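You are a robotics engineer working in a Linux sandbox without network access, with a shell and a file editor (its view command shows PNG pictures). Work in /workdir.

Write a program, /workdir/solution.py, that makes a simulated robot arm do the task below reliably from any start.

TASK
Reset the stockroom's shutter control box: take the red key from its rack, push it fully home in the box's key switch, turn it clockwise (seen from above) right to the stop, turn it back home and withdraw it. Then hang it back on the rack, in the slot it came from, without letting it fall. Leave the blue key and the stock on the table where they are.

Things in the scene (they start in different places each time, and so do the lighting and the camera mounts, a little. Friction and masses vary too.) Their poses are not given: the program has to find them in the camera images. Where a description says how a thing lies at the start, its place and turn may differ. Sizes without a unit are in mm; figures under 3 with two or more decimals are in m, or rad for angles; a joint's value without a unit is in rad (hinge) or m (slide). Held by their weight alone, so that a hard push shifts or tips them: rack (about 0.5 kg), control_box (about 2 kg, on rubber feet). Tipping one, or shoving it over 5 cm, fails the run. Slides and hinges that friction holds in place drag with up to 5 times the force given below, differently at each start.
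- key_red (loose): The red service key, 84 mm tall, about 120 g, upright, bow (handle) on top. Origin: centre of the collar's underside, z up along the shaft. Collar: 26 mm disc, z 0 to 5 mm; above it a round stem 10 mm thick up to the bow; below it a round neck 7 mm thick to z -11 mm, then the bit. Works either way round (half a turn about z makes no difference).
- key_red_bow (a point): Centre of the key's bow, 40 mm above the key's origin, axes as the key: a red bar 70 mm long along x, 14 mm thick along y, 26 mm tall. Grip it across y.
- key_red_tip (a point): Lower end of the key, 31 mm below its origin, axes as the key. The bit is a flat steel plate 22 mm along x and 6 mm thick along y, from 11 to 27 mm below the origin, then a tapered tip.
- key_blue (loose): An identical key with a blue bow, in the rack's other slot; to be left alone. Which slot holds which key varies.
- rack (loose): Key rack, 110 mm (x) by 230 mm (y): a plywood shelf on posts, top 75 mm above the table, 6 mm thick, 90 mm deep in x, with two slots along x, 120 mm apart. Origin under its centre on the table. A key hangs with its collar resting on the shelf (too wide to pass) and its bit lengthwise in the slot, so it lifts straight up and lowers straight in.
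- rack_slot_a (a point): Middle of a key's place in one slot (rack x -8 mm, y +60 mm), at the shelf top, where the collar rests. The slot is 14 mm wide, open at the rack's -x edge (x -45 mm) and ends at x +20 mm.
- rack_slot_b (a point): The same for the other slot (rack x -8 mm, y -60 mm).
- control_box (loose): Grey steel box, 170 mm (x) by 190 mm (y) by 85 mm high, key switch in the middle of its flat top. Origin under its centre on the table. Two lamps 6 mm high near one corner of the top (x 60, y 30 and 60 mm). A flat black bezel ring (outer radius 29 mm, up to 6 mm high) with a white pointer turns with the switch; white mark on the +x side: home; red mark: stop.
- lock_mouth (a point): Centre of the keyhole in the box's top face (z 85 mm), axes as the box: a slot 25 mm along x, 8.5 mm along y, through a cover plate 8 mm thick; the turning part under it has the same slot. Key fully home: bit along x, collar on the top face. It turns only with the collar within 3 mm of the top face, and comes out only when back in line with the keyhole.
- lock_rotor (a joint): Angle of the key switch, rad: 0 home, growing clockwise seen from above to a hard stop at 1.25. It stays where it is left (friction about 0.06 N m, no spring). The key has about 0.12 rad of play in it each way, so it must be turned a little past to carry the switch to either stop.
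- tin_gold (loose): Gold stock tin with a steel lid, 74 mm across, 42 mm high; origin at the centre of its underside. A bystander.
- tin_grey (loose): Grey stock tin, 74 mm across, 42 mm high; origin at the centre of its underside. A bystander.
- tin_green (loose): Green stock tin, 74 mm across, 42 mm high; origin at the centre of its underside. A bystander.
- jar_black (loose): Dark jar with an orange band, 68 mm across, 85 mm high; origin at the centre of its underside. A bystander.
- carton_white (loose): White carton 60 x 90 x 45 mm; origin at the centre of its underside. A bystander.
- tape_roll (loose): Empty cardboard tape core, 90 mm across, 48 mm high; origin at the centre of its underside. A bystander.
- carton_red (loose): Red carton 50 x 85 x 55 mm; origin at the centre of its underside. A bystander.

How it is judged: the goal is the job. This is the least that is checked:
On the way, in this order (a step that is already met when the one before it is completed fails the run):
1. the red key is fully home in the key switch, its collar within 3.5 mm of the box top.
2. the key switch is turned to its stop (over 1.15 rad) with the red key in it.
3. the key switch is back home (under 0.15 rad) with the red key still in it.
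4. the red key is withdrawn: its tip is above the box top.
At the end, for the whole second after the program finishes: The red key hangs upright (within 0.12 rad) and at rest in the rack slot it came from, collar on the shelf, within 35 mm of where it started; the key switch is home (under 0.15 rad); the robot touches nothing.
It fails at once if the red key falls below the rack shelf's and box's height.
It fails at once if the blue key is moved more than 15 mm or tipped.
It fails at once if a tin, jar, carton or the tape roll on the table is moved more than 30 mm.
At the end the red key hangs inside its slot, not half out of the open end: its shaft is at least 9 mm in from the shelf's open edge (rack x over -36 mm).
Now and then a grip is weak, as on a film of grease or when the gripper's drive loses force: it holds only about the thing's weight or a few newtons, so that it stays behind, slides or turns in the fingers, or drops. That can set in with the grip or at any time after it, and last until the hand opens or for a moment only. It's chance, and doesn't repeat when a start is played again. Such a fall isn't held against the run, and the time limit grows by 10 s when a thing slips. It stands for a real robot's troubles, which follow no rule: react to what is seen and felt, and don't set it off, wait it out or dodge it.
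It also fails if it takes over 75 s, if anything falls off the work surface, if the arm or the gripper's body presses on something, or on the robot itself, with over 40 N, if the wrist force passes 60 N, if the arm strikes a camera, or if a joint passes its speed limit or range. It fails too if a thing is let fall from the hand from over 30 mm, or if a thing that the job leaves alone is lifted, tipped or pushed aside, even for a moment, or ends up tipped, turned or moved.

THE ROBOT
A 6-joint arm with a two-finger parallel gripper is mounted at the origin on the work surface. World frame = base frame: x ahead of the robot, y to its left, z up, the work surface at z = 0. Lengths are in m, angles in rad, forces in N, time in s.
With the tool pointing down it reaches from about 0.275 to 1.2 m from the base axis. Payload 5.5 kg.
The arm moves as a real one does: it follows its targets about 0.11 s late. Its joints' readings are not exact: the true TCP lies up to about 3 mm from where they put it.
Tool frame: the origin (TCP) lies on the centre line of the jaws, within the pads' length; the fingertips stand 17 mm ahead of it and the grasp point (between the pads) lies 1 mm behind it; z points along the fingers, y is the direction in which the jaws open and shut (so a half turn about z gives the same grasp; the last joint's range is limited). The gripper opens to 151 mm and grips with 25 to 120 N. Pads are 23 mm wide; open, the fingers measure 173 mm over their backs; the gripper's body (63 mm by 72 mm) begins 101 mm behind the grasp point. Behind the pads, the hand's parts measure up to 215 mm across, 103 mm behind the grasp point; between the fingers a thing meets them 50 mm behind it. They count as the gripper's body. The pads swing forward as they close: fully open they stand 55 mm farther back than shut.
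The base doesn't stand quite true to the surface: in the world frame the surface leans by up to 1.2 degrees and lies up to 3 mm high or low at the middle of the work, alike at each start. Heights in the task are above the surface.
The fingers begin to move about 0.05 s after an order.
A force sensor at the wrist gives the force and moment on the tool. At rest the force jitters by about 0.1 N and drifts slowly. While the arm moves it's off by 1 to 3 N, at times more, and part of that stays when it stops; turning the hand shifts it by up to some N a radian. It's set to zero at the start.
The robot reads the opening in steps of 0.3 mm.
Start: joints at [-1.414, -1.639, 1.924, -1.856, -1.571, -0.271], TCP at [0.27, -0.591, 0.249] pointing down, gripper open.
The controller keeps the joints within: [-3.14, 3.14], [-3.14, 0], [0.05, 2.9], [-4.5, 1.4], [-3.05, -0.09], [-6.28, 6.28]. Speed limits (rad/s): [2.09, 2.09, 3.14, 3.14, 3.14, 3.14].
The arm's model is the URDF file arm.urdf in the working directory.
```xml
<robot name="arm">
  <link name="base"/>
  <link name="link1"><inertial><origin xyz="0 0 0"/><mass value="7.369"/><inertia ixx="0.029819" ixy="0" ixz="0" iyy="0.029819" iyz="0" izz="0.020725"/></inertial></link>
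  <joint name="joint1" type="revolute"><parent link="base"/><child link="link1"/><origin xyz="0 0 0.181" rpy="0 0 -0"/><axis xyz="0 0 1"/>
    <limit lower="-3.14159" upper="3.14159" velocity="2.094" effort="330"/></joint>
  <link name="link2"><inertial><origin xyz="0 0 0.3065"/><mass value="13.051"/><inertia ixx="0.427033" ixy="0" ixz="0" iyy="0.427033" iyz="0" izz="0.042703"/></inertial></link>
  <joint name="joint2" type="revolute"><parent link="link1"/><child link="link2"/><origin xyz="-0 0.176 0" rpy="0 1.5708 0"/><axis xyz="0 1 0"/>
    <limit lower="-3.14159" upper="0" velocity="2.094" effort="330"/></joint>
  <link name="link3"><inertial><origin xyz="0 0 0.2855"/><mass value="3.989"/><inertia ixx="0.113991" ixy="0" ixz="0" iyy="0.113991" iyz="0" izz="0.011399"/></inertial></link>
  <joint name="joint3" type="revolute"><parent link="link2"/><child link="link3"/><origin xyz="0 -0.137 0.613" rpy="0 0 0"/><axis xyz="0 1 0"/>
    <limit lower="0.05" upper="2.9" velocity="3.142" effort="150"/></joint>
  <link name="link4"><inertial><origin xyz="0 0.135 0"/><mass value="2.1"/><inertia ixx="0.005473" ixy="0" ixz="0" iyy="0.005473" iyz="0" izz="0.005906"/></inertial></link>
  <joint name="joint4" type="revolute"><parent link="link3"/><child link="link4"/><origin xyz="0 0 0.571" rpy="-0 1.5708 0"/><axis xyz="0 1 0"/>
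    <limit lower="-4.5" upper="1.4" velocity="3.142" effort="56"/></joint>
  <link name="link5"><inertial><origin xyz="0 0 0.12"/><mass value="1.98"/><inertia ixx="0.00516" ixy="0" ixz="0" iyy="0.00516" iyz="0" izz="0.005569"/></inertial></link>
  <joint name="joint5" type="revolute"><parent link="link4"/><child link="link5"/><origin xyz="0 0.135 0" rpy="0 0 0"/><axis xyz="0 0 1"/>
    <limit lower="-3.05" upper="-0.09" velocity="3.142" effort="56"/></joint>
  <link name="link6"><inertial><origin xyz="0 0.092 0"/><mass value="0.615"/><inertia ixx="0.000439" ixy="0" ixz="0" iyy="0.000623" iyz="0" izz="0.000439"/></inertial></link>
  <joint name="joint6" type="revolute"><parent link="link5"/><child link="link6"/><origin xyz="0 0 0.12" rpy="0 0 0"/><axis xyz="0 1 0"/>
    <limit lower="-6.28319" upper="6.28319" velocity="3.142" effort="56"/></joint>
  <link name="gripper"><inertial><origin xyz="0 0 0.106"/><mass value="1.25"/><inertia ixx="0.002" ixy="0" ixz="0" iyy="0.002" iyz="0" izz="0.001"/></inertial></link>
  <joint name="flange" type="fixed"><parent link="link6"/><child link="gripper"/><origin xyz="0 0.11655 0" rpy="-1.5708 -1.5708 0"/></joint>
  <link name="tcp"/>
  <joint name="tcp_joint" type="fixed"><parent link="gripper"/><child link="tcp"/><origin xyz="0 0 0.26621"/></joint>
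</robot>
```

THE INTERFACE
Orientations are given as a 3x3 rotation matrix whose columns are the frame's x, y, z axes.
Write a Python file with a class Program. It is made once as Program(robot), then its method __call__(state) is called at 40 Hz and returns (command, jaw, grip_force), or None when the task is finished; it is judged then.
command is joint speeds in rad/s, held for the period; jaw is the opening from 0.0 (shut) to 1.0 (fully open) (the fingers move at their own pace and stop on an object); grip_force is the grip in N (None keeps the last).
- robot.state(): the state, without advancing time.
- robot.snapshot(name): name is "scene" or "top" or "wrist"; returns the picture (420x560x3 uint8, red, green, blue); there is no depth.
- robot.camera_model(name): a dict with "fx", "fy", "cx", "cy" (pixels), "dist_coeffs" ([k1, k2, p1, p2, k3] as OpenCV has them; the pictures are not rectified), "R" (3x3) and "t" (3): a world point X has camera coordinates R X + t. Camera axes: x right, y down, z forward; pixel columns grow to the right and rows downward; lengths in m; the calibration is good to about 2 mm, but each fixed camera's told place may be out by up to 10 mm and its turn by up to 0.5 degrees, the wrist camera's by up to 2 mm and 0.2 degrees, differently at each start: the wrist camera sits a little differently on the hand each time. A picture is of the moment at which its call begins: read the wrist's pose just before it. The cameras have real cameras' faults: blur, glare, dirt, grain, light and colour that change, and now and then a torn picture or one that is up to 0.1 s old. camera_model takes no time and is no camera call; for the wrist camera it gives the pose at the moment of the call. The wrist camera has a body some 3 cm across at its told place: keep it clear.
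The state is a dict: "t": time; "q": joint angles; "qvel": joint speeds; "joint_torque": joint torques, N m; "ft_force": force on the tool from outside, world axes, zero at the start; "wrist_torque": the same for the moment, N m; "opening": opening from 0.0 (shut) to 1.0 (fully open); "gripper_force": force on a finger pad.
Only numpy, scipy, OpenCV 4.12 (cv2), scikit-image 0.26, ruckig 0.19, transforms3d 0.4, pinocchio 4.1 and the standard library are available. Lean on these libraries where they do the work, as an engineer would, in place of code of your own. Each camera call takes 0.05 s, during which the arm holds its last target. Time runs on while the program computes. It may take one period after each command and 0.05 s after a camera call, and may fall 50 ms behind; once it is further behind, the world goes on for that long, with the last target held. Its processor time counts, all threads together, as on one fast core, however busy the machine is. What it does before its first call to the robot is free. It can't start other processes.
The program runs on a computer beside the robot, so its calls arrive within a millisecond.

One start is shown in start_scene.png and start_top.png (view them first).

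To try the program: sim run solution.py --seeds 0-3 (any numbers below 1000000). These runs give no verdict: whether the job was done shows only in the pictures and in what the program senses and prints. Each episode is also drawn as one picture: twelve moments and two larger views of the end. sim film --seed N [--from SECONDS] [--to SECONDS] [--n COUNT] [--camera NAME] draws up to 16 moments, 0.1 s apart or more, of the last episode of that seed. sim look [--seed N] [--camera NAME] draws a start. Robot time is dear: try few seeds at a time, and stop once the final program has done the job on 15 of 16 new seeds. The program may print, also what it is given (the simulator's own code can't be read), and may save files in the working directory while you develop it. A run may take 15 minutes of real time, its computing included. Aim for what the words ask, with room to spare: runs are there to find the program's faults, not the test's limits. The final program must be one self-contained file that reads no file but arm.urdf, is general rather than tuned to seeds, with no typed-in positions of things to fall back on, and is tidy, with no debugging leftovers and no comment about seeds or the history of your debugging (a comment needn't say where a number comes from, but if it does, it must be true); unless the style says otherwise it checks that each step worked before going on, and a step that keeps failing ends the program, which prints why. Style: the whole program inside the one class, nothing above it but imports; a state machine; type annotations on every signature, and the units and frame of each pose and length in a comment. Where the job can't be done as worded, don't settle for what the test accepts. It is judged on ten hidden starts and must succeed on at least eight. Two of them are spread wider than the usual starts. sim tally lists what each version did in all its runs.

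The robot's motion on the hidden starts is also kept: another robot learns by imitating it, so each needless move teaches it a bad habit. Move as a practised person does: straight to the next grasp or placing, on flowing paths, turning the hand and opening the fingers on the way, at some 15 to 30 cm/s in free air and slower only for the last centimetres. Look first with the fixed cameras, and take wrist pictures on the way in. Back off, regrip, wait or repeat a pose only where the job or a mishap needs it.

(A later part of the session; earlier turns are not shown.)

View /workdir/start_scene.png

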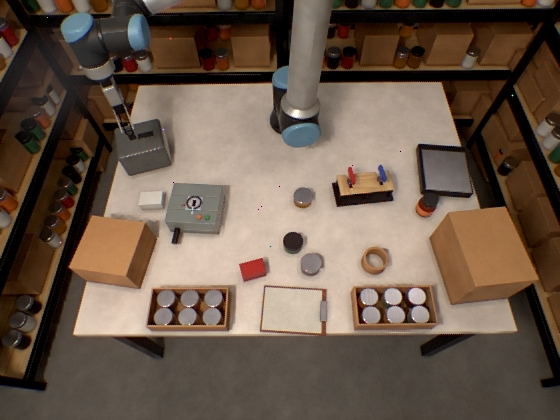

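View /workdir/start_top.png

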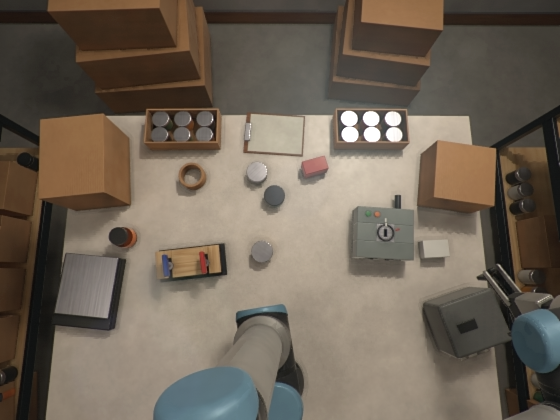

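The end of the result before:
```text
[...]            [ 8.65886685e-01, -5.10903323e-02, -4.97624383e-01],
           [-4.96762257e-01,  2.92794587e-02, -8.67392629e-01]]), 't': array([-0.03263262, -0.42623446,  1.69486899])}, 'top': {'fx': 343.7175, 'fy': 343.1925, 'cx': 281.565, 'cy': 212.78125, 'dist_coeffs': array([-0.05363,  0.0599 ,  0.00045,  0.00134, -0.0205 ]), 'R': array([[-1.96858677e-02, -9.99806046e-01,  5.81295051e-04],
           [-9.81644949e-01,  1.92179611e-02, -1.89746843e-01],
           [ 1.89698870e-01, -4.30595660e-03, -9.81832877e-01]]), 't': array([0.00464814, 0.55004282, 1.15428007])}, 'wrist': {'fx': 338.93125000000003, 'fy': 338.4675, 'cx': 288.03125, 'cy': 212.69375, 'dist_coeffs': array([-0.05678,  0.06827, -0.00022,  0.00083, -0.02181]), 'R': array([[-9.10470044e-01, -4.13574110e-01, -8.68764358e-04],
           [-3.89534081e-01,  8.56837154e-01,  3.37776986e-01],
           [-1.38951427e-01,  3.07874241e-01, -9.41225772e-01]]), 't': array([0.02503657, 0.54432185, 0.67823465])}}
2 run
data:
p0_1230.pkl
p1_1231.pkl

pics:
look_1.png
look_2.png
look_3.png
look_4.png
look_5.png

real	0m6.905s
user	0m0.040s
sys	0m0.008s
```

```bash
cd /workdir; cat > dev/k.py <<'E'
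import numpy as np, pinocchio as pin, pickle, cv2, glob
np.set_printoptions(precision=4,suppress=True,linewidth=150)
m=pin.buildModelFromUrdf('/workdir/arm.urdf'); d=m.createData(); fid=m.getFrameId('tcp')
def fk(q):
    pin.framesForwardKinematics(m,d,np.array(q)); return d.oMf[fid].homogeneous.copy()
E
cat > dev/a.py <<'E'
from k import *
D=pickle.load(open(sorted(glob.glob('/workdir/data/p0*'))[0],'rb'))
T=fk(D['state']['q']);print(T)
for n in ('scene','top','wrist'):
    c=D[n+'_m']; print(n,-c['R'].T@c['t'])
c=D['wrist_m']
print(T[:3,:3].T@c['R'].T, T[:3,:3].T@(-c['R'].T@c['t']-T[:3,3]))
im=cv2.imread('/workdir/start_top.png');a=cv2.resize(im[180:300,140:440],None,fx=4,fy=4,interpolation=cv2.INTER_CUBIC)
im=cv2.imread('/workdir/start_scene.png');b=cv2.resize(im[140:260,130:430],None,fx=4,fy=4,interpolation=cv2.INTER_CUBIC)
cv2.imwrite('/workdir/pics/z.png',np.vstack([a,b]))
E
cd dev; python a.py; cd ..; for s in $(seq 4 19); do sim look --seed $s --camera top; done; python - <<'E'
import cv2,numpy as np
ims=[cv2.imread('/workdir/pics/look_%d.png'%i)[90:350,40:520] for i in range(6,22)]
cv2.imwrite('/workdir/pics/m.png',np.vstack([np.hstack(ims[i*4:i*4+4]) for i in range(4)]))
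E
```

View /workdir/pics/z.png

View /workdir/pics/m.png

```text
[[ 0.4149 -0.9099 -0.      0.2697]
 [-0.9099 -0.4149  0.     -0.5914]
 [-0.      0.     -1.      0.249 ]
 [ 0.      0.      0.      1.    ]]
scene [ 1.2085 -0.0183  1.3001]
top [ 0.3435 -0.0132  1.2198]
wrist [ 0.3291 -0.6649  0.4545]
[[-0.0014 -0.9412 -0.3378]
 [ 1.     -0.0011 -0.0013]
 [ 0.0009 -0.3378  0.9412]] [ 0.0914 -0.0236 -0.2055]
picture: /workdir/pics/look_6.png
picture: /workdir/pics/look_7.png
picture: /workdir/pics/look_8.png
picture: /workdir/pics/look_9.png
picture: /workdir/pics/look_10.png
picture: /workdir/pics/look_11.png
picture: /workdir/pics/look_12.png
picture: /workdir/pics/look_13.png
picture: /workdir/pics/look_14.png
picture: /workdir/pics/look_15.png
picture: /workdir/pics/look_16.png
picture: /workdir/pics/look_17.png
picture: /workdir/pics/look_18.png
picture: /workdir/pics/look_19.png
picture: /workdir/pics/look_20.png
picture: /workdir/pics/look_21.png
```

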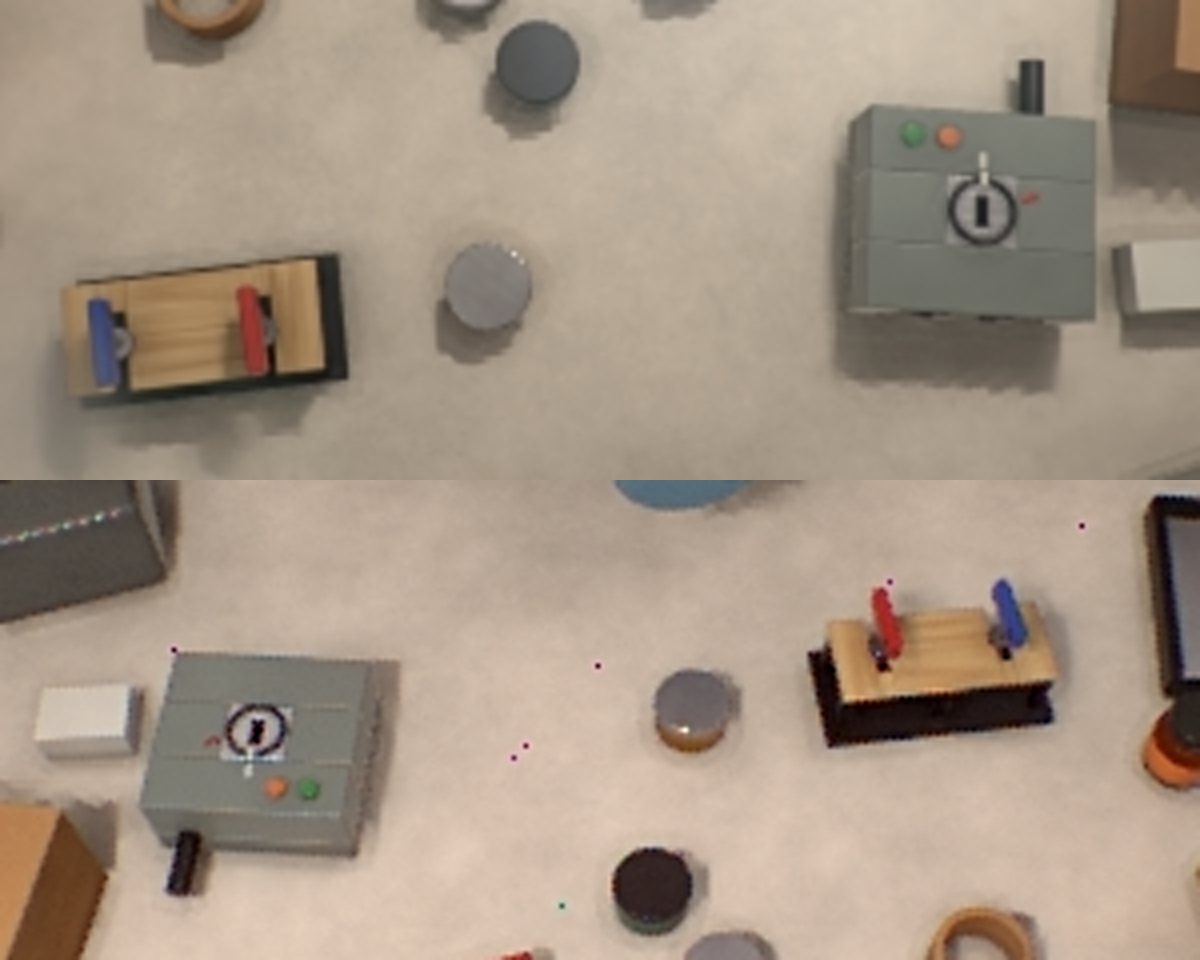

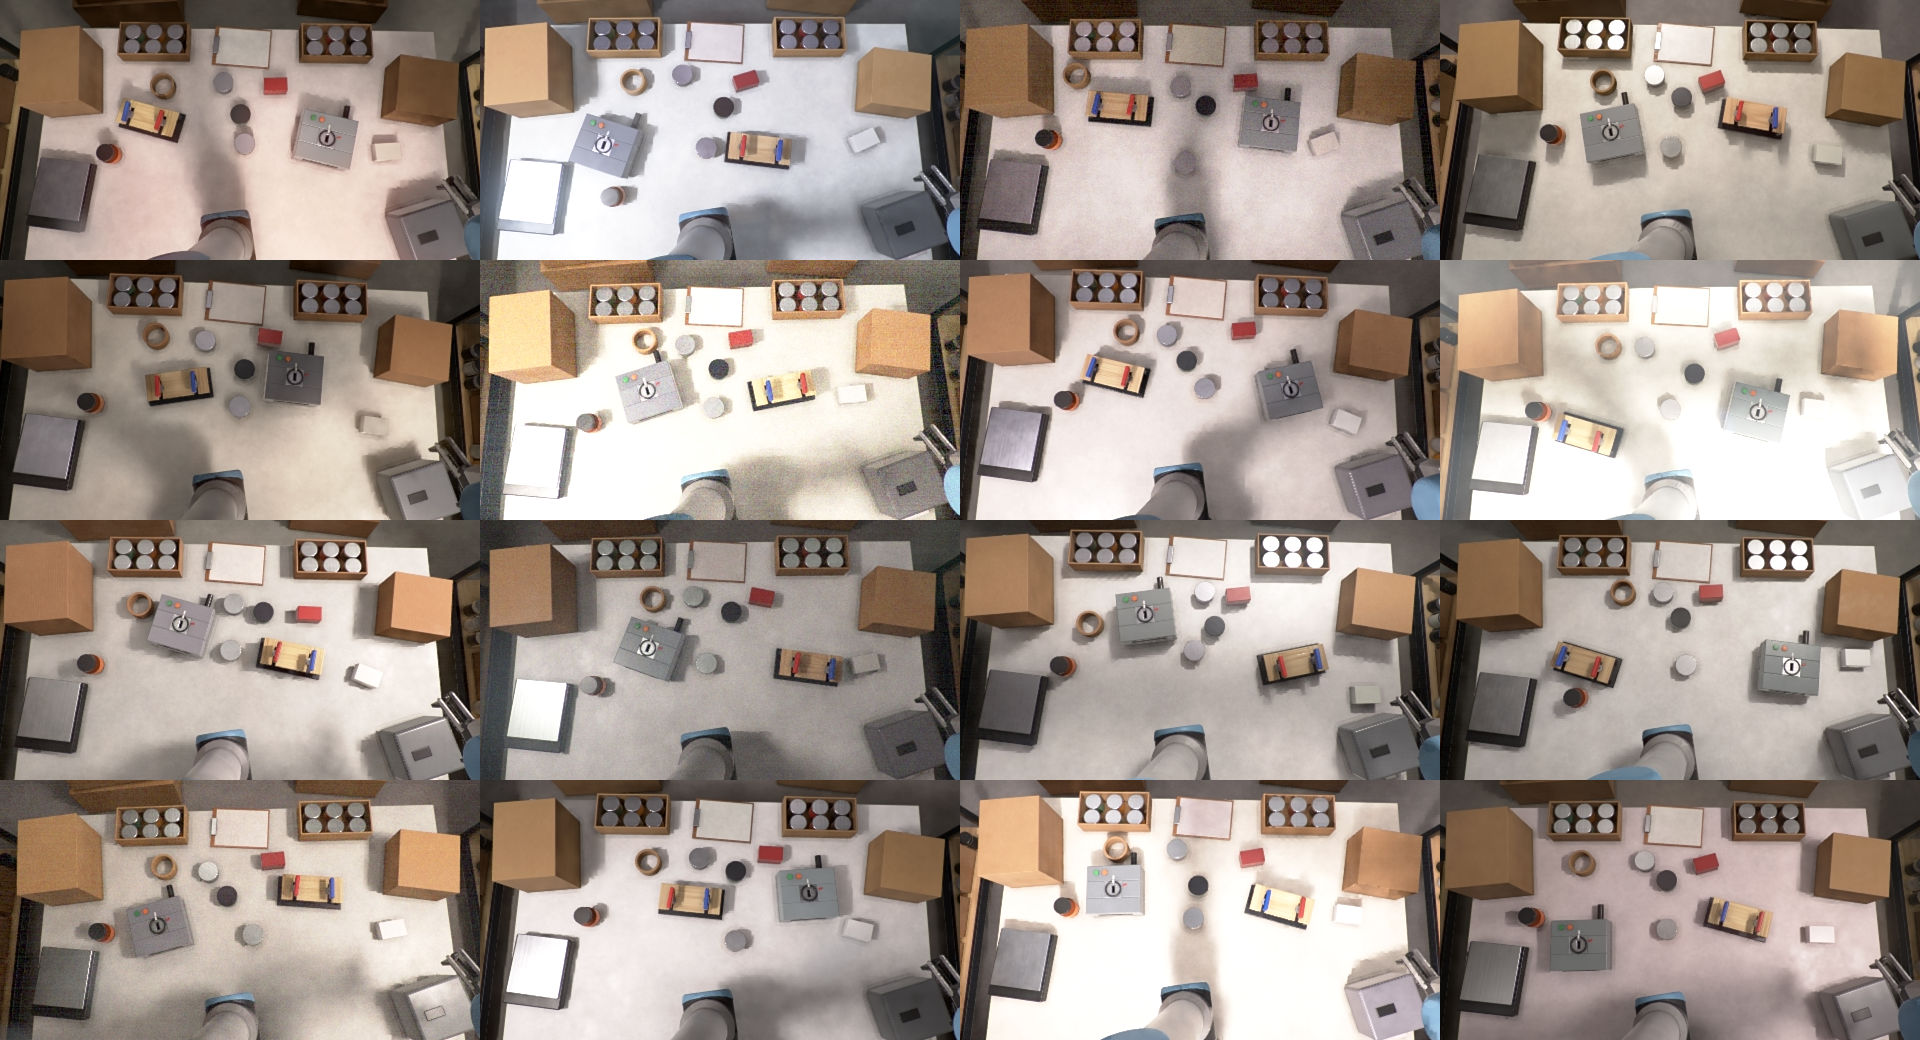

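```bash
cd /workdir; for s in $(seq 20 43); do sim look --seed $s --camera top >/dev/null; done; cat > dev/coarse.py <<'E'
from k import *
import time
cv2.setNumThreads(1)
def project(cam,P):
    K=np.array([[cam['fx'],0,cam['cx']],[0,cam['fy'],cam['cy']],[0,0,1]])
    X=P.reshape(-1,3)@cam['R'].T+cam['t']
    x,y=X[:,0]/X[:,2],X[:,1]/X[:,2]
    k1,k2,p1,p2,k3=cam['dist_coeffs']; r=x*x+y*y; g=1+r*(k1+r*(k2+r*k3))
    return np.stack([cam['fx']*(x*g+2*p1*x*y+p2*(r+2*x*x))+cam['cx'],cam['fy']*(y*g+p1*(r+2*y*y)+2*p2*x*y)+cam['cy']],-1).reshape(P.shape[:-1]+(2,))
C=0.003;X0,Y0=0.28,-0.66;NX,NY=200,440
def plan(img,cam,z):
    gx,gy=np.meshgrid(X0+C*np.arange(NX),Y0+C*np.arange(NY),indexing='ij')
    uv=project(cam,np.stack([gx,gy,np.full_like(gx,z)],-1)).astype(np.float32)
    return cv2.remap(img,uv,None,cv2.INTER_LINEAR,borderMode=cv2.BORDER_REPLICATE).astype(np.float32)
def grid(n,yaw):
    a=np.arange(-n,n+1)*C; gx,gy=np.meshgrid(a,a,indexing='ij'); c,s=np.cos(yaw),np.sin(yaw)
    return c*gx+s*gy,-s*gx+c*gy
def soft(d): return np.clip(0.5-d/C,0,1)
def keys(img,cam):
    p=plan(img,cam,0.124); r,g,b=cv2.split(p); tot=r+g+b+40
    red=np.clip((r-g)/tot-1.5*np.abs(g-b)/tot,0,0.2); blue=np.clip((b-np.maximum(r,g))/tot,0,0.15)
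    best=(-1,)
    for yaw in np.arange(-1.5,1.6,0.15):
        u,v=grid(16,yaw)
        bar=soft(np.abs(u)-.035)*soft(np.abs(v)-.008); rim=soft(np.abs(u)-.045)*soft(np.abs(v)-.024)-bar
        k=(bar/bar.sum()-rim/rim.sum()).astype(np.float32)
        R=cv2.filter2D(red,-1,k);B=cv2.dilate(cv2.filter2D(blue,-1,k),np.ones((7,7)))
        for side in (1,-1):
            d=side*0.12*np.array([-np.sin(yaw),np.cos(yaw)])/C
            S=np.sqrt(np.maximum(R,0)*np.maximum(np.roll(B,-np.round(d).astype(int),(0,1)),0))
            i,j=np.unravel_index(S.argmax(),S.shape)
            if S[i,j]>best[0]: best=(S[i,j],X0+i*C,Y0+j*C,yaw,side)
    return best
def box(img,cam):
    p=plan(img,cam,0.087); g=np.log(p.mean(2)+15)
    u,v=grid(12,0); r=np.hypot(u,v)
    t=(1-soft(np.abs(r-.0265)-.0025)-soft(r-.007)).astype(np.float32)
    S=cv2.matchTemplate(g,t,cv2.TM_CCOEFF_NORMED)
    out=[]
    for _ in range(4):
        i,j=np.unravel_index(S.argmax(),S.shape); out.append((S[i,j],X0+(i+12)*C,Y0+(j+12)*C)); S[max(i-10,0):i+10,max(j-10,0):j+10]=-1
    return out
if __name__=='__main__':
    D=pickle.load(open(sorted(glob.glob('/workdir/data/p0*'))[0],'rb')); cam=D['top_m']
    tiles=[]
    for i in range(6,46):
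        im=cv2.imread('/workdir/pics/look_%d.png'%i); rgb=im[...,::-1].copy()
        t=time.time();k=keys(rgb,cam);t1=time.time();b=box(rgb,cam)
        print(i,np.array(k),np.array(b)[:,0],np.array(b[0][1:]),round(t1-t,3),round(time.time()-t1,3))
        for P in ([k[1],k[2],.124],[b[0][1],b[0][2],.087]):
            cv2.circle(im,tuple(project(cam,np.array(P)).round().astype(int)),14,(0,255,0),1)
        tiles.append(im[130:310,90:470])
    cv2.imwrite('/workdir/pics/m.png',np.vstack([np.hstack(tiles[i*5:i*5+5]) for i in range(8)]))
E
cd dev; python coarse.py
```

View /workdir/pics/m.png

```text
6 [ 0.129  0.559  0.243 -0.15   1.   ] [0.6862 0.4172 0.403  0.3683] [ 0.499 -0.309] 0.715 0.022
7 [ 0.1388  0.469  -0.093  -0.15   -1.    ] [0.5523 0.3996 0.3271 0.3196] [0.484 0.369] 0.633 0.013
8 [ 0.1398  0.607   0.207  -0.15    1.    ] [0.6621 0.4409 0.3867 0.3618] [ 0.553 -0.258] 0.625 0.01
9 [ 0.1336  0.583  -0.213  -0.15   -1.    ] [0.6929 0.3522 0.3342 0.3224] [0.523 0.213] 0.61 0.013
10 [ 0.1338  0.538   0.249   0.15   -1.    ] [0.6132 0.4135 0.3467 0.2893] [ 0.574 -0.204] 0.619 0.01
11 [ 0.1182  0.544  -0.291   0.15    1.    ] [0.6276 0.4102 0.3912 0.3367] [0.529 0.225] 0.612 0.011
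12 [ 0.1321  0.571   0.225  -0.3     1.    ] [0.622  0.4123 0.397  0.3234] [ 0.529 -0.324] 0.607 0.011
13 [ 0.1004  0.361   0.246  -0.3     1.    ] [0.6476 0.4381 0.4085 0.3702] [ 0.454 -0.276] 0.607 0.01
14 [ 0.1181  0.514  -0.138  -0.3    -1.    ] [0.6457 0.3646 0.3609 0.3283] [0.619 0.183] 0.616 0.011
15 [ 0.1333  0.478  -0.264  -0.15   -1.    ] [0.5289 0.3846 0.3272 0.3233] [0.538 0.222] 0.618 0.011
16 [ 0.1308  0.469  -0.282   0.15   -1.    ] [0.6229 0.3611 0.3384 0.3104] [0.655 0.168] 0.607 0.011
17 [ 0.139  0.469  0.252 -0.3    1.   ] [0.4661 0.3863 0.3685 0.3085] [ 0.469 -0.39 ] 0.615 0.011
18 [ 0.1205  0.601  -0.204  -0.15   -1.    ] [0.6257 0.3959 0.3419 0.3394] [0.478 0.255] 0.614 0.01
19 [ 0.1291  0.568   0.141  -0.15   -1.    ] [0.6615 0.3998 0.3889 0.3223] [ 0.586 -0.321] 0.606 0.011
20 [ 0.1362  0.529  -0.351  -0.3     1.    ] [0.6357 0.4325 0.3771 0.3703] [0.604 0.273] 0.603 0.011
21 [ 0.1039  0.484  -0.276  -0.3     1.    ] [0.6638 0.3699 0.3312 0.3189] [0.415 0.315] 0.604 0.011
22 [ 0.1299  0.46   -0.255  -0.     -1.    ] [0.6624 0.4016 0.325  0.3243] [0.424 0.354] 0.605 0.011
23 [ 0.1061  0.601   0.222  -0.15   -1.    ] [0.6734 0.3932 0.2793 0.2733] [ 0.487 -0.102] 0.61 0.011
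24 [ 0.1348  0.505  -0.267  -0.      1.    ] [0.6187 0.3625 0.3395 0.3157] [0.517 0.288] 0.606 0.012
25 [ 0.1075  0.511   0.129  -0.3     1.    ] [0.4404 0.3732 0.3588 0.276 ] [ 0.619 -0.306] 0.602 0.012
26 [ 0.1139  0.466  -0.123  -0.     -1.    ] [0.472  0.3879 0.3331 0.3098] [0.574 0.291] 0.61 0.012
27 [ 0.1211  0.487   0.216  -0.     -1.    ] [0.6745 0.3688 0.3569 0.3169] [ 0.556 -0.183] 0.599 0.011
28 [0.1391 0.643  0.168  0.15   1.    ] [0.6855 0.4353 0.3946 0.3759] [ 0.586 -0.255] 0.643 0.013
29 [ 0.1237  0.61   -0.135  -0.15   -1.    ] [0.633  0.3789 0.3351 0.3075] [0.526 0.144] 0.649 0.012
30 [ 0.1265  0.544   0.261  -0.3    -1.    ] [0.6219 0.3674 0.3578 0.298 ] [ 0.577 -0.195] 0.651 0.011
31 [ 0.0721  0.568   0.276  -0.      1.    ] [0.6346 0.4217 0.3372 0.322 ] [ 0.592 -0.327] 0.836 0.018
32 [ 0.1382  0.4     0.276   0.15   -1.    ] [0.5802 0.369  0.3593 0.33  ] [ 0.583 -0.288] 0.667 0.014
33 [ 0.1218  0.457  -0.285  -0.      1.    ] [0.6913 0.4139 0.3677 0.339 ] [0.463 0.33 ] 0.61 0.012
34 [ 0.1325  0.517  -0.267  -0.15   -1.    ] [0.6152 0.3471 0.3179 0.3077] [0.418 0.177] 0.601 0.011
35 [ 0.1189  0.481  -0.159  -0.15   -1.    ] [0.6847 0.3727 0.3523 0.3293] [0.544 0.162] 0.661 0.012
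36 [ 0.1058  0.493   0.252   0.15   -1.    ] [0.5288 0.3897 0.3472 0.346 ] [ 0.49  -0.279] 0.597 0.011
37 [ 0.1313  0.544  -0.273   0.3    -1.    ] [0.7014 0.3877 0.3345 0.3269] [0.619 0.126] 0.66 0.011
38 [ 0.134  0.415  0.426 -0.    -1.   ] [0.6611 0.3305 0.3299 0.3021] [ 0.547 -0.198] 0.618 0.011
39 [ 0.1316  0.397  -0.168   0.15   -1.    ] [0.6893 0.382  0.3215 0.3108] [0.508 0.165] 0.602 0.011
40 [ 0.1183  0.49    0.159  -0.     -1.    ] [0.6222 0.3667 0.3656 0.3195] [ 0.514 -0.237] 0.598 0.011
41 [ 0.1033  0.538  -0.297  -0.15    1.    ] [0.6053 0.3827 0.374  0.2971] [0.553 0.336] 0.659 0.012
42 [ 0.1317  0.487  -0.378  -0.3     1.    ] [0.5165 0.4139 0.4072 0.3383] [0.523 0.339] 0.614 0.011
43 [0.1212 0.484  0.147  0.15   1.    ] [0.6528 0.3454 0.3332 0.3138] [ 0.481 -0.213] 0.606 0.011
44 [0.1426 0.628  0.252  0.15   1.    ] [0.7058 0.3772 0.3506 0.3263] [ 0.514 -0.288] 0.606 0.01
45 [ 0.1306  0.448   0.15    0.15   -1.    ] [0.6628 0.3932 0.3913 0.3747] [ 0.529 -0.264] 0.602 0.01
```

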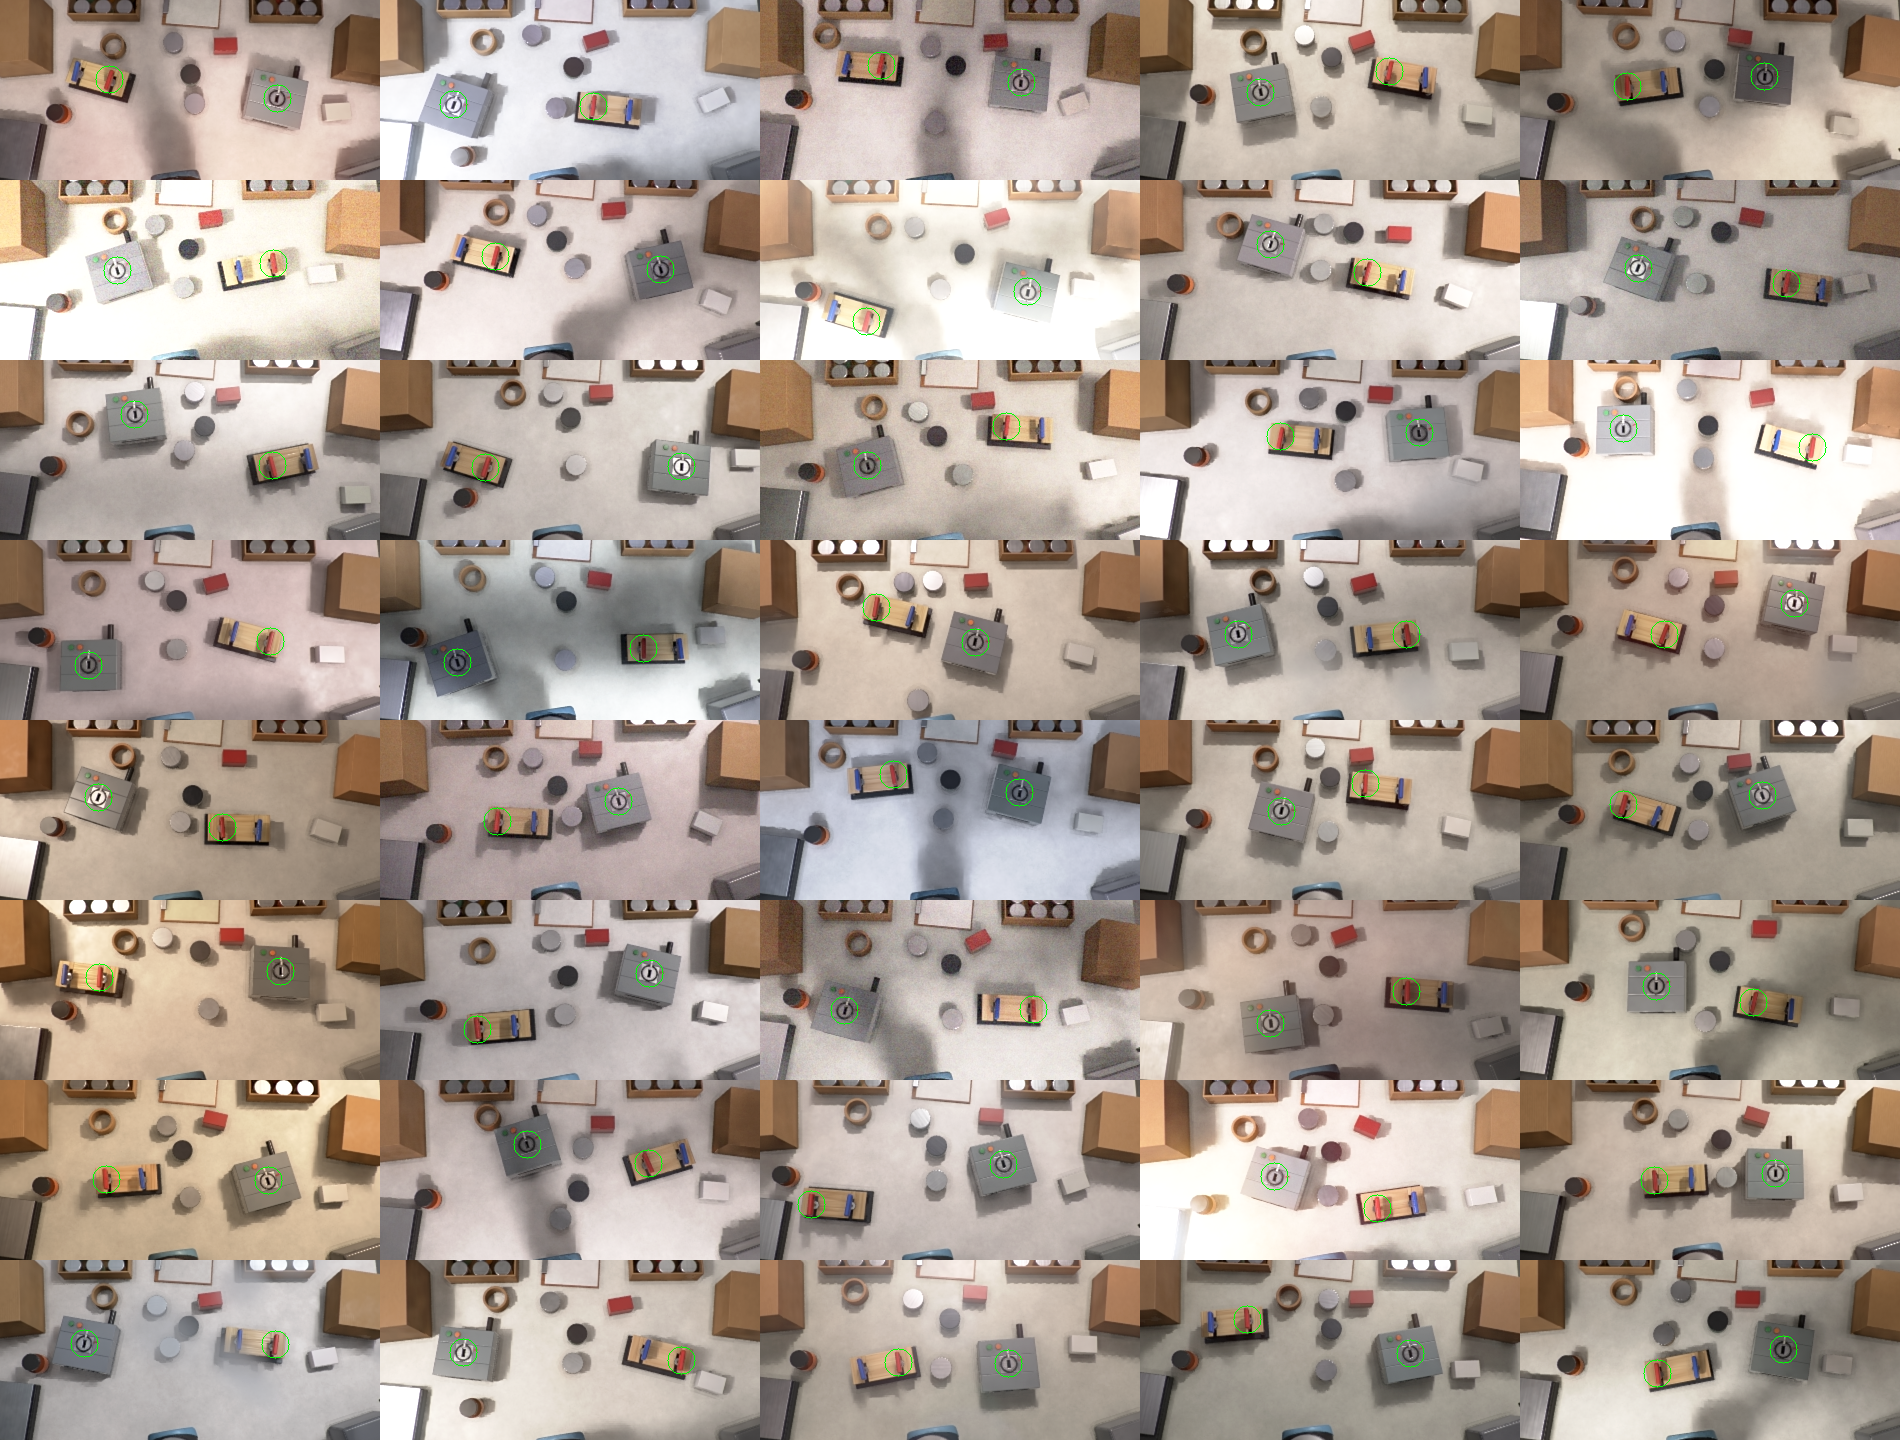

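```bash
cd /workdir; rm data/p1*; cat > dev/scout.py <<'E'
import numpy as np, pickle, os, cv2, pinocchio as pin
from ruckig import Ruckig, InputParameter, OutputParameter, Result
E
sed -n '/^def project/,/^if __name__/p' dev/coarse.py | head -n -1 >> dev/scout.py; cat >> dev/scout.py <<'E'
class Program:
    def __init__(self, robot):
        self.m=pin.buildModelFromUrdf('arm.urdf'); self.d=self.m.createData(); self.f=self.m.getFrameId('tcp')
        self.r=robot; self.s=robot.state(); self.q=self.s['q'].copy(); T=self.fk(self.q)
        self.o=Ruckig(4,0.025); self.i=InputParameter(4); self.u=OutputParameter(4)
        self.i.current_position=[*T[:3,3],np.arctan2(T[1,0],T[0,0])]
        self.i.max_velocity=[.3,.3,.2,1.5]; self.i.max_acceleration=[1,1,1,4]; self.i.max_jerk=[8,8,8,30]
        self.jaw=1.; self.log=[]; self.pics=[]; self.g=self.run()
    def fk(self,q):
        pin.framesForwardKinematics(self.m,self.d,q); return self.d.oMf[self.f].homogeneous.copy()
    def snap(self,n,tag):
        s=self.r.state(); c=self.r.camera_model(n); im=self.r.snapshot(n); self.pics.append((tag,n,s,c,im)); return im,c
    def go(self,p,hold=10,snap=0):
        self.i.target_position=list(p); n=0
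        while True:
            res=self.o.update(self.i,self.u); self.u.pass_to_input(self.i); x=self.u.new_position
            c,s=np.cos(x[3]),np.sin(x[3]); R=np.array([[c,s,0],[s,-c,0],[0,0,-1]]); q=self.q.copy()
            for _ in range(2):
                T=self.fk(q); J=pin.computeFrameJacobian(self.m,self.d,q,self.f,pin.LOCAL_WORLD_ALIGNED)
                q+=np.linalg.solve(J,np.r_[x[:3]-T[:3,3],pin.log3(R@T[:3,:3].T)])
            v=(q-self.q)/.025; self.q=q; yield v
            n+=1
            if snap and n%snap==0: self.snap('wrist','moving')
            if res==Result.Finished:
                hold-=1
                if hold<0: return
    def run(self):
        im,c=self.snap('top','top'); self.snap('scene','scene'); k=keys(im,c); b=box(im,c)[0]; print(k,b)
        self.jaw=0.3
        for z in (.26,.20,.165):
            yield from self.go([k[1],k[2],z,k[3]]); self.snap('wrist','key')
        self.jaw=0.093
        yield from self.go([k[1],k[2],.24,k[3]])
        yield from self.go([b[1],b[2],.24,0],snap=12); self.snap('wrist','box')
        for z in (.2,.17):
            yield from self.go([b[1],b[2],z,0]); self.snap('wrist','box')
    def __call__(self,s):
        self.s=s; self.log.append((s,self.q.copy()))
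        v=next(self.g,None)
        if v is None:
            pickle.dump((self.log,self.pics),open('/workdir/data/s%d.pkl'%os.getpid(),'wb')); return None
        return v,self.jaw,40
E
sim run dev/scout.py --seeds 0-1; cat > dev/a.py <<'E'
from k import *
rows=[]
for f in sorted(glob.glob('/workdir/data/s*.pkl')):
    log,pics=pickle.load(open(f,'rb'))
    P=[p for p in pics if p[0] in('key','box')]
    rows+= [np.hstack([p[4] for p in P[:3]]),np.hstack([p[4] for p in P[3:]])]
cv2.imwrite('/workdir/pics/m.png',np.vstack(rows)[...,::-1])
for s,q in log[::6]: print(round(s['t'],3),fk(q)[:3,3],(fk(s['q'])[:3,3]-fk(q)[:3,3])*1e3,s['ft_force'],s['wrist_torque'],round(s['opening'],3))
E
cd dev; python a.py
```

View /workdir/pics/m.png

```text
seed 0: ran (12.38 s, 0.48 s of it while the program computed)
  peaks (forces smoothed over 0.04 s; joint_speed as a share of its limit): {'wrist_N': 3.52, 'joint_speed': 0.36}
  printed:
    (np.float32(0.10492216), np.float64(0.52), np.float64(0.20999999999999996), np.float64(-0.3000000000000007), -1) (np.float32(0.72536755), np.float64(0.631), np.float64(-0.28200000000000003))
seed 1: ran (11.93 s, 0.98 s of it while the program computed)
  peaks (forces smoothed over 0.04 s; joint_speed as a share of its limit): {'wrist_N': 3.47, 'joint_speed': 0.34}
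  printed:
    (np.float32(0.12707742), np.float64(0.43900000000000006), np.float64(-0.22800000000000004), np.float64(0.29999999999999893), 1) (np.float32(0.68097794), np.float64(0.42100000000000004), np.float64(0.384))
seed 0 drawn, picture: /workdir/pics/film_4_0.png
seed 1 drawn, picture: /workdir/pics/film_4_1.png
2 run
0.0 [ 0.2697 -0.5914  0.249 ] [0. 0. 0.] [0. 0. 0.] [0.007  0.0047 0.0026] 1.0
1.233 [ 0.2741 -0.587   0.2498] [-3.8677 -3.8931 -0.6322] [-1.0868 -0.5843 -0.1362] [-0.1368  0.1341 -0.0051] 0.933
1.383 [ 0.2912 -0.5626  0.2509] [-11.572  -17.6487  -0.7991] [ 0.5805 -0.9704  0.6746] [-0.3137  0.1201 -0.0108] 0.787
1.533 [ 0.3095 -0.5202  0.2519] [-12.3525 -29.0673  -0.7581] [-0.8655 -0.1762  0.2806] [-0.1893 -0.002  -0.0006] 0.594
1.683 [ 0.3277 -0.4752  0.253 ] [-12.2378 -30.7047  -0.6332] [-0.624   0.2483 -0.1267] [-0.0194 -0.0082  0.0045] 0.427
1.833 [ 0.346  -0.4302  0.254 ] [-12.1869 -30.7647  -0.5995] [0.4539 1.1774 2.9265] [ 0.0046 -0.0114  0.001 ] 0.3
1.983 [ 0.3643 -0.3852  0.2551] [-12.1574 -30.7788  -0.5917] [-0.6848  0.4381  0.4773] [0.0017 0.0047 0.0012] 0.3
2.133 [ 0.3826 -0.3402  0.2561] [-12.1366 -30.7732  -0.6184] [-1.8676  2.9334 -0.5661] [0.0161 0.0044 0.0092] 0.3
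2.283 [ 0.4009 -0.2952  0.2572] [-12.1256 -30.8082  -0.6159] [2.2794 1.1232 1.7795] [ 0.0003 -0.0022  0.0085] 0.3
2.433 [ 0.4191 -0.2537  0.2582] [-12.1322 -27.6523  -0.6568] [-0.8346 -0.8779 -0.0807] [ 0.1189 -0.0043  0.0182] 0.3
2.583 [ 0.4356 -0.2314  0.2593] [-10.6029 -14.4154  -0.6166] [ 1.0009  3.7059 -0.1807] [ 0.3016 -0.062   0.0127] 0.3
2.733 [ 0.439 -0.228  0.26 ] [-2.0184 -2.1884 -0.3452] [0.7716 1.4221 0.5353] [ 0.2126 -0.1631  0.0129] 0.3
2.883 [ 0.439 -0.228  0.26 ] [-0.078  -0.0555 -0.0054] [-0.1129  0.8909  0.1306] [ 0.0252 -0.0013  0.013 ] 0.3
3.083 [ 0.439  -0.228   0.2598] [-0.0002  0.01    0.1618] [ 0.2221  0.4659 -0.0291] [ 0.0042 -0.0037  0.0179] 0.3
3.233 [ 0.439  -0.228   0.2499] [ 0.1344 -0.1458  8.082 ] [0.611  0.855  0.6164] [ 0.0015 -0.0026  0.0118] 0.3
3.383 [ 0.439  -0.228   0.2235] [ 0.2926 -0.3096 18.2645] [ 0.1327 -0.7281  0.5394] [ 0.0023 -0.0063  0.0083] 0.3
3.533 [ 0.439 -0.228  0.203] [ 0.0125 -0.0168 12.7805] [-2.4261  0.5984 -1.4687] [0.0118 0.0026 0.0116] 0.3
3.683 [ 0.439 -0.228  0.2  ] [-0.2493  0.2598  1.684 ] [-0.0542  0.6474 -1.9299] [0.0056 0.0008 0.0151] 0.3
3.833 [ 0.439 -0.228  0.2  ] [-0.0797  0.079  -0.0121] [ 0.1091  0.8754 -0.3682] [ 0.0065 -0.0062  0.0105] 0.3
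4.033 [ 0.439  -0.228   0.1998] [-0.0063 -0.0021  0.1621] [ 0.1417  0.5922 -0.0877] [0.0052 0.0069 0.0169] 0.3
4.183 [ 0.439  -0.228   0.1903] [ 0.1468 -0.1606  7.7114] [0.0442 0.4492 1.3697] [0.0041 0.0034 0.0169] 0.3
4.333 [ 0.439  -0.228   0.1713] [ 0.1747 -0.1788 12.5391] [-0.0083  0.143   1.1676] [ 0.0044 -0.0021  0.0098] 0.3
4.483 [ 0.439 -0.228  0.165] [-0.1502  0.1519  3.4368] [ 0.0761  0.9046 -0.9743] [0.0079 0.0056 0.0063] 0.3
4.633 [ 0.439 -0.228  0.165] [-0.1191  0.1121  0.0646] [ 0.5817  0.822  -0.1213] [-0.0036 -0.0058  0.009 ] 0.3
4.833 [ 0.439 -0.228  0.165] [-0.0053  0.0053 -0.0267] [0.0739 0.7009 0.2327] [ 0.0035 -0.001   0.0124] 0.3
4.983 [ 0.439 -0.228  0.172] [-0.1123  0.1176 -5.8928] [-0.3472 -0.1428 -0.53  ] [ 0.0005 -0.0035  0.0125] 0.178
5.133 [ 0.439  -0.228   0.1975] [ -0.2684   0.2748 -18.1081] [ 0.9083  0.7699 -1.1096] [0.0095 0.0082 0.013 ] 0.093
5.283 [ 0.439  -0.228   0.2262] [  0.0206  -0.031  -19.2248] [-0.521  -0.2509 -0.7978] [ 0.0048 -0.0003  0.0109] 0.093
5.433 [ 0.439  -0.228   0.2394] [ 0.2756 -0.2924 -7.7799] [0.5225 0.4046 0.5674] [-0.0091 -0.003  -0.0063] 0.093
5.583 [ 0.439 -0.228  0.24 ] [ 0.2059 -0.2191 -0.3731] [0.2117 0.7978 0.44  ] [-0.0011 -0.0056  0.0145] 0.093
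5.733 [ 0.439 -0.228  0.24 ] [ 0.031  -0.038   0.0229] [-0.0086  0.7502 -0.0037] [0.019  0.0064 0.0104] 0.093
5.883 [ 0.4383 -0.2254  0.24  ] [ 0.5776 -2.3742  0.0007] [ 0.0177  0.1991 -0.1793] [-0.0828 -0.0117  0.0052] 0.093
6.033 [ 0.4372 -0.2048  0.24  ] [  0.7779 -15.0887  -0.0239] [ 0.1448 -2.1288  1.0548] [-0.2968 -0.0082  0.0078] 0.093
6.233 [ 0.436  -0.1642  0.24  ] [  0.8322 -26.2789   0.0135] [-0.3807 -0.312   0.2351] [-0.4093 -0.0123  0.0098] 0.093
6.383 [ 0.4349 -0.1192  0.24  ] [  1.042  -30.4912   0.0133] [-0.7217  0.9932 -0.6274] [-0.0229 -0.0106  0.0084] 0.093
6.583 [ 0.4338 -0.0742  0.24  ] [  0.9394 -28.0329   0.0752] [-0.7172 -1.0496  0.9386] [-0.2937 -0.0197  0.0131] 0.093
6.733 [ 0.4327 -0.0292  0.24  ] [  1.1034 -30.5817   0.0269] [-0.4748 -1.9506  1.5629] [-0.0152  0.0009 -0.0009] 0.093
6.933 [0.4316 0.0158 0.24  ] [  0.9284 -28.0202   0.0372] [-2.0637 -0.8469 -0.0153] [-0.2798 -0.0143  0.0076] 0.093
7.083 [0.4304 0.0608 0.24  ] [  1.1298 -30.6399  -0.0083] [-0.0047  0.8975  0.7997] [-0.0146  0.0021  0.0069] 0.093
7.283 [0.4293 0.1057 0.24  ] [  0.9177 -28.0475   0.0301] [ 0.4559 -3.2419 -0.845 ] [-0.279  -0.003   0.0091] 0.093
7.433 [0.4282 0.1507 0.24  ] [  1.1308 -30.7017   0.0726] [0.6175 0.4084 0.725 ] [-0.014   0.0072  0.007 ] 0.093
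7.633 [0.4271 0.1957 0.24  ] [  0.8807 -28.0835   0.0282] [-0.8842 -1.3502 -0.0655] [-0.272  -0.0149  0.0054] 0.093
7.783 [0.4259 0.2407 0.24  ] [  1.1192 -30.7567   0.1095] [-0.4014 -1.5539  1.3832] [-0.0284 -0.0072  0.013 ] 0.093
7.983 [0.4248 0.2857 0.24  ] [  0.8532 -28.1211   0.0407] [-0.5356 -1.0313  1.3455] [-0.2815 -0.0083  0.0059] 0.093
8.133 [0.4237 0.3307 0.24  ] [  1.1081 -30.7261   0.1586] [ 0.8961  0.613  -0.0109] [-0.0146 -0.0104  0.0064] 0.093
8.333 [0.4226 0.3676 0.24  ] [  0.7997 -21.566    0.033 ] [-0.7648 -0.2767  0.1269] [-0.0769  0.0035  0.0046] 0.093
8.483 [0.4214 0.383  0.24  ] [ 0.8527 -9.6553  0.0361] [ 0.7693  2.7598 -1.0186] [ 0.2906 -0.0008  0.0077] 0.093
8.683 [0.421 0.384 0.24 ] [ 0.0993 -0.4063 -0.0483] [ 0.1337  0.7644 -0.2607] [0.0474 0.0187 0.0051] 0.093
8.833 [0.421 0.384 0.24 ] [-0.0123 -0.0067 -0.0195] [0.0872 0.5695 0.2166] [0.0013 0.0037 0.0078] 0.093
9.083 [0.421  0.384  0.2387] [ 0.0175 -0.0019  1.2764] [0.1759 0.4127 0.2096] [0.001  0.0013 0.0061] 0.093
9.233 [0.421  0.384  0.2232] [ 0.311   0.1511 11.5431] [0.7301 0.6128 2.0463] [ 0.0075 -0.0028  0.0137] 0.093
9.383 [0.421 0.384 0.204] [ 0.1537  0.0775 12.4402] [-1.1131  0.2475 -0.3527] [-0.0068 -0.0102  0.0109] 0.093
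9.533 [0.421 0.384 0.2  ] [-0.2833 -0.1448  2.1063] [-0.4012  0.6917 -1.4193] [0.0003 0.0068 0.0138] 0.093
9.683 [0.421 0.384 0.2  ] [-0.103  -0.0523  0.0062] [0.283  0.5969 0.0001] [ 0.0103 -0.0053  0.0086] 0.093
9.883 [0.421  0.384  0.1998] [-0.0018 -0.0009  0.1673] [0.2281 0.5989 0.2829] [ 0.0044 -0.0057  0.0128] 0.093
10.033 [0.421  0.384  0.1905] [0.1902 0.092  7.4624] [0.5286 0.3288 1.2615] [-0.0026 -0.006   0.0163] 0.093
10.183 [0.421  0.384  0.1739] [ 0.1944  0.0902 10.8912] [0.2307 1.1732 1.4381] [0.006  0.0064 0.0097] 0.093
10.333 [0.421 0.384 0.17 ] [-0.2506 -0.1274  2.0258] [ 0.7016  0.0466 -1.2257] [-0.0013  0.0034  0.0119] 0.093
10.483 [0.421 0.384 0.17 ] [-0.1046 -0.0566  0.0013] [0.4017 0.5557 0.2664] [ 0.0125 -0.0131  0.0121] 0.093
```

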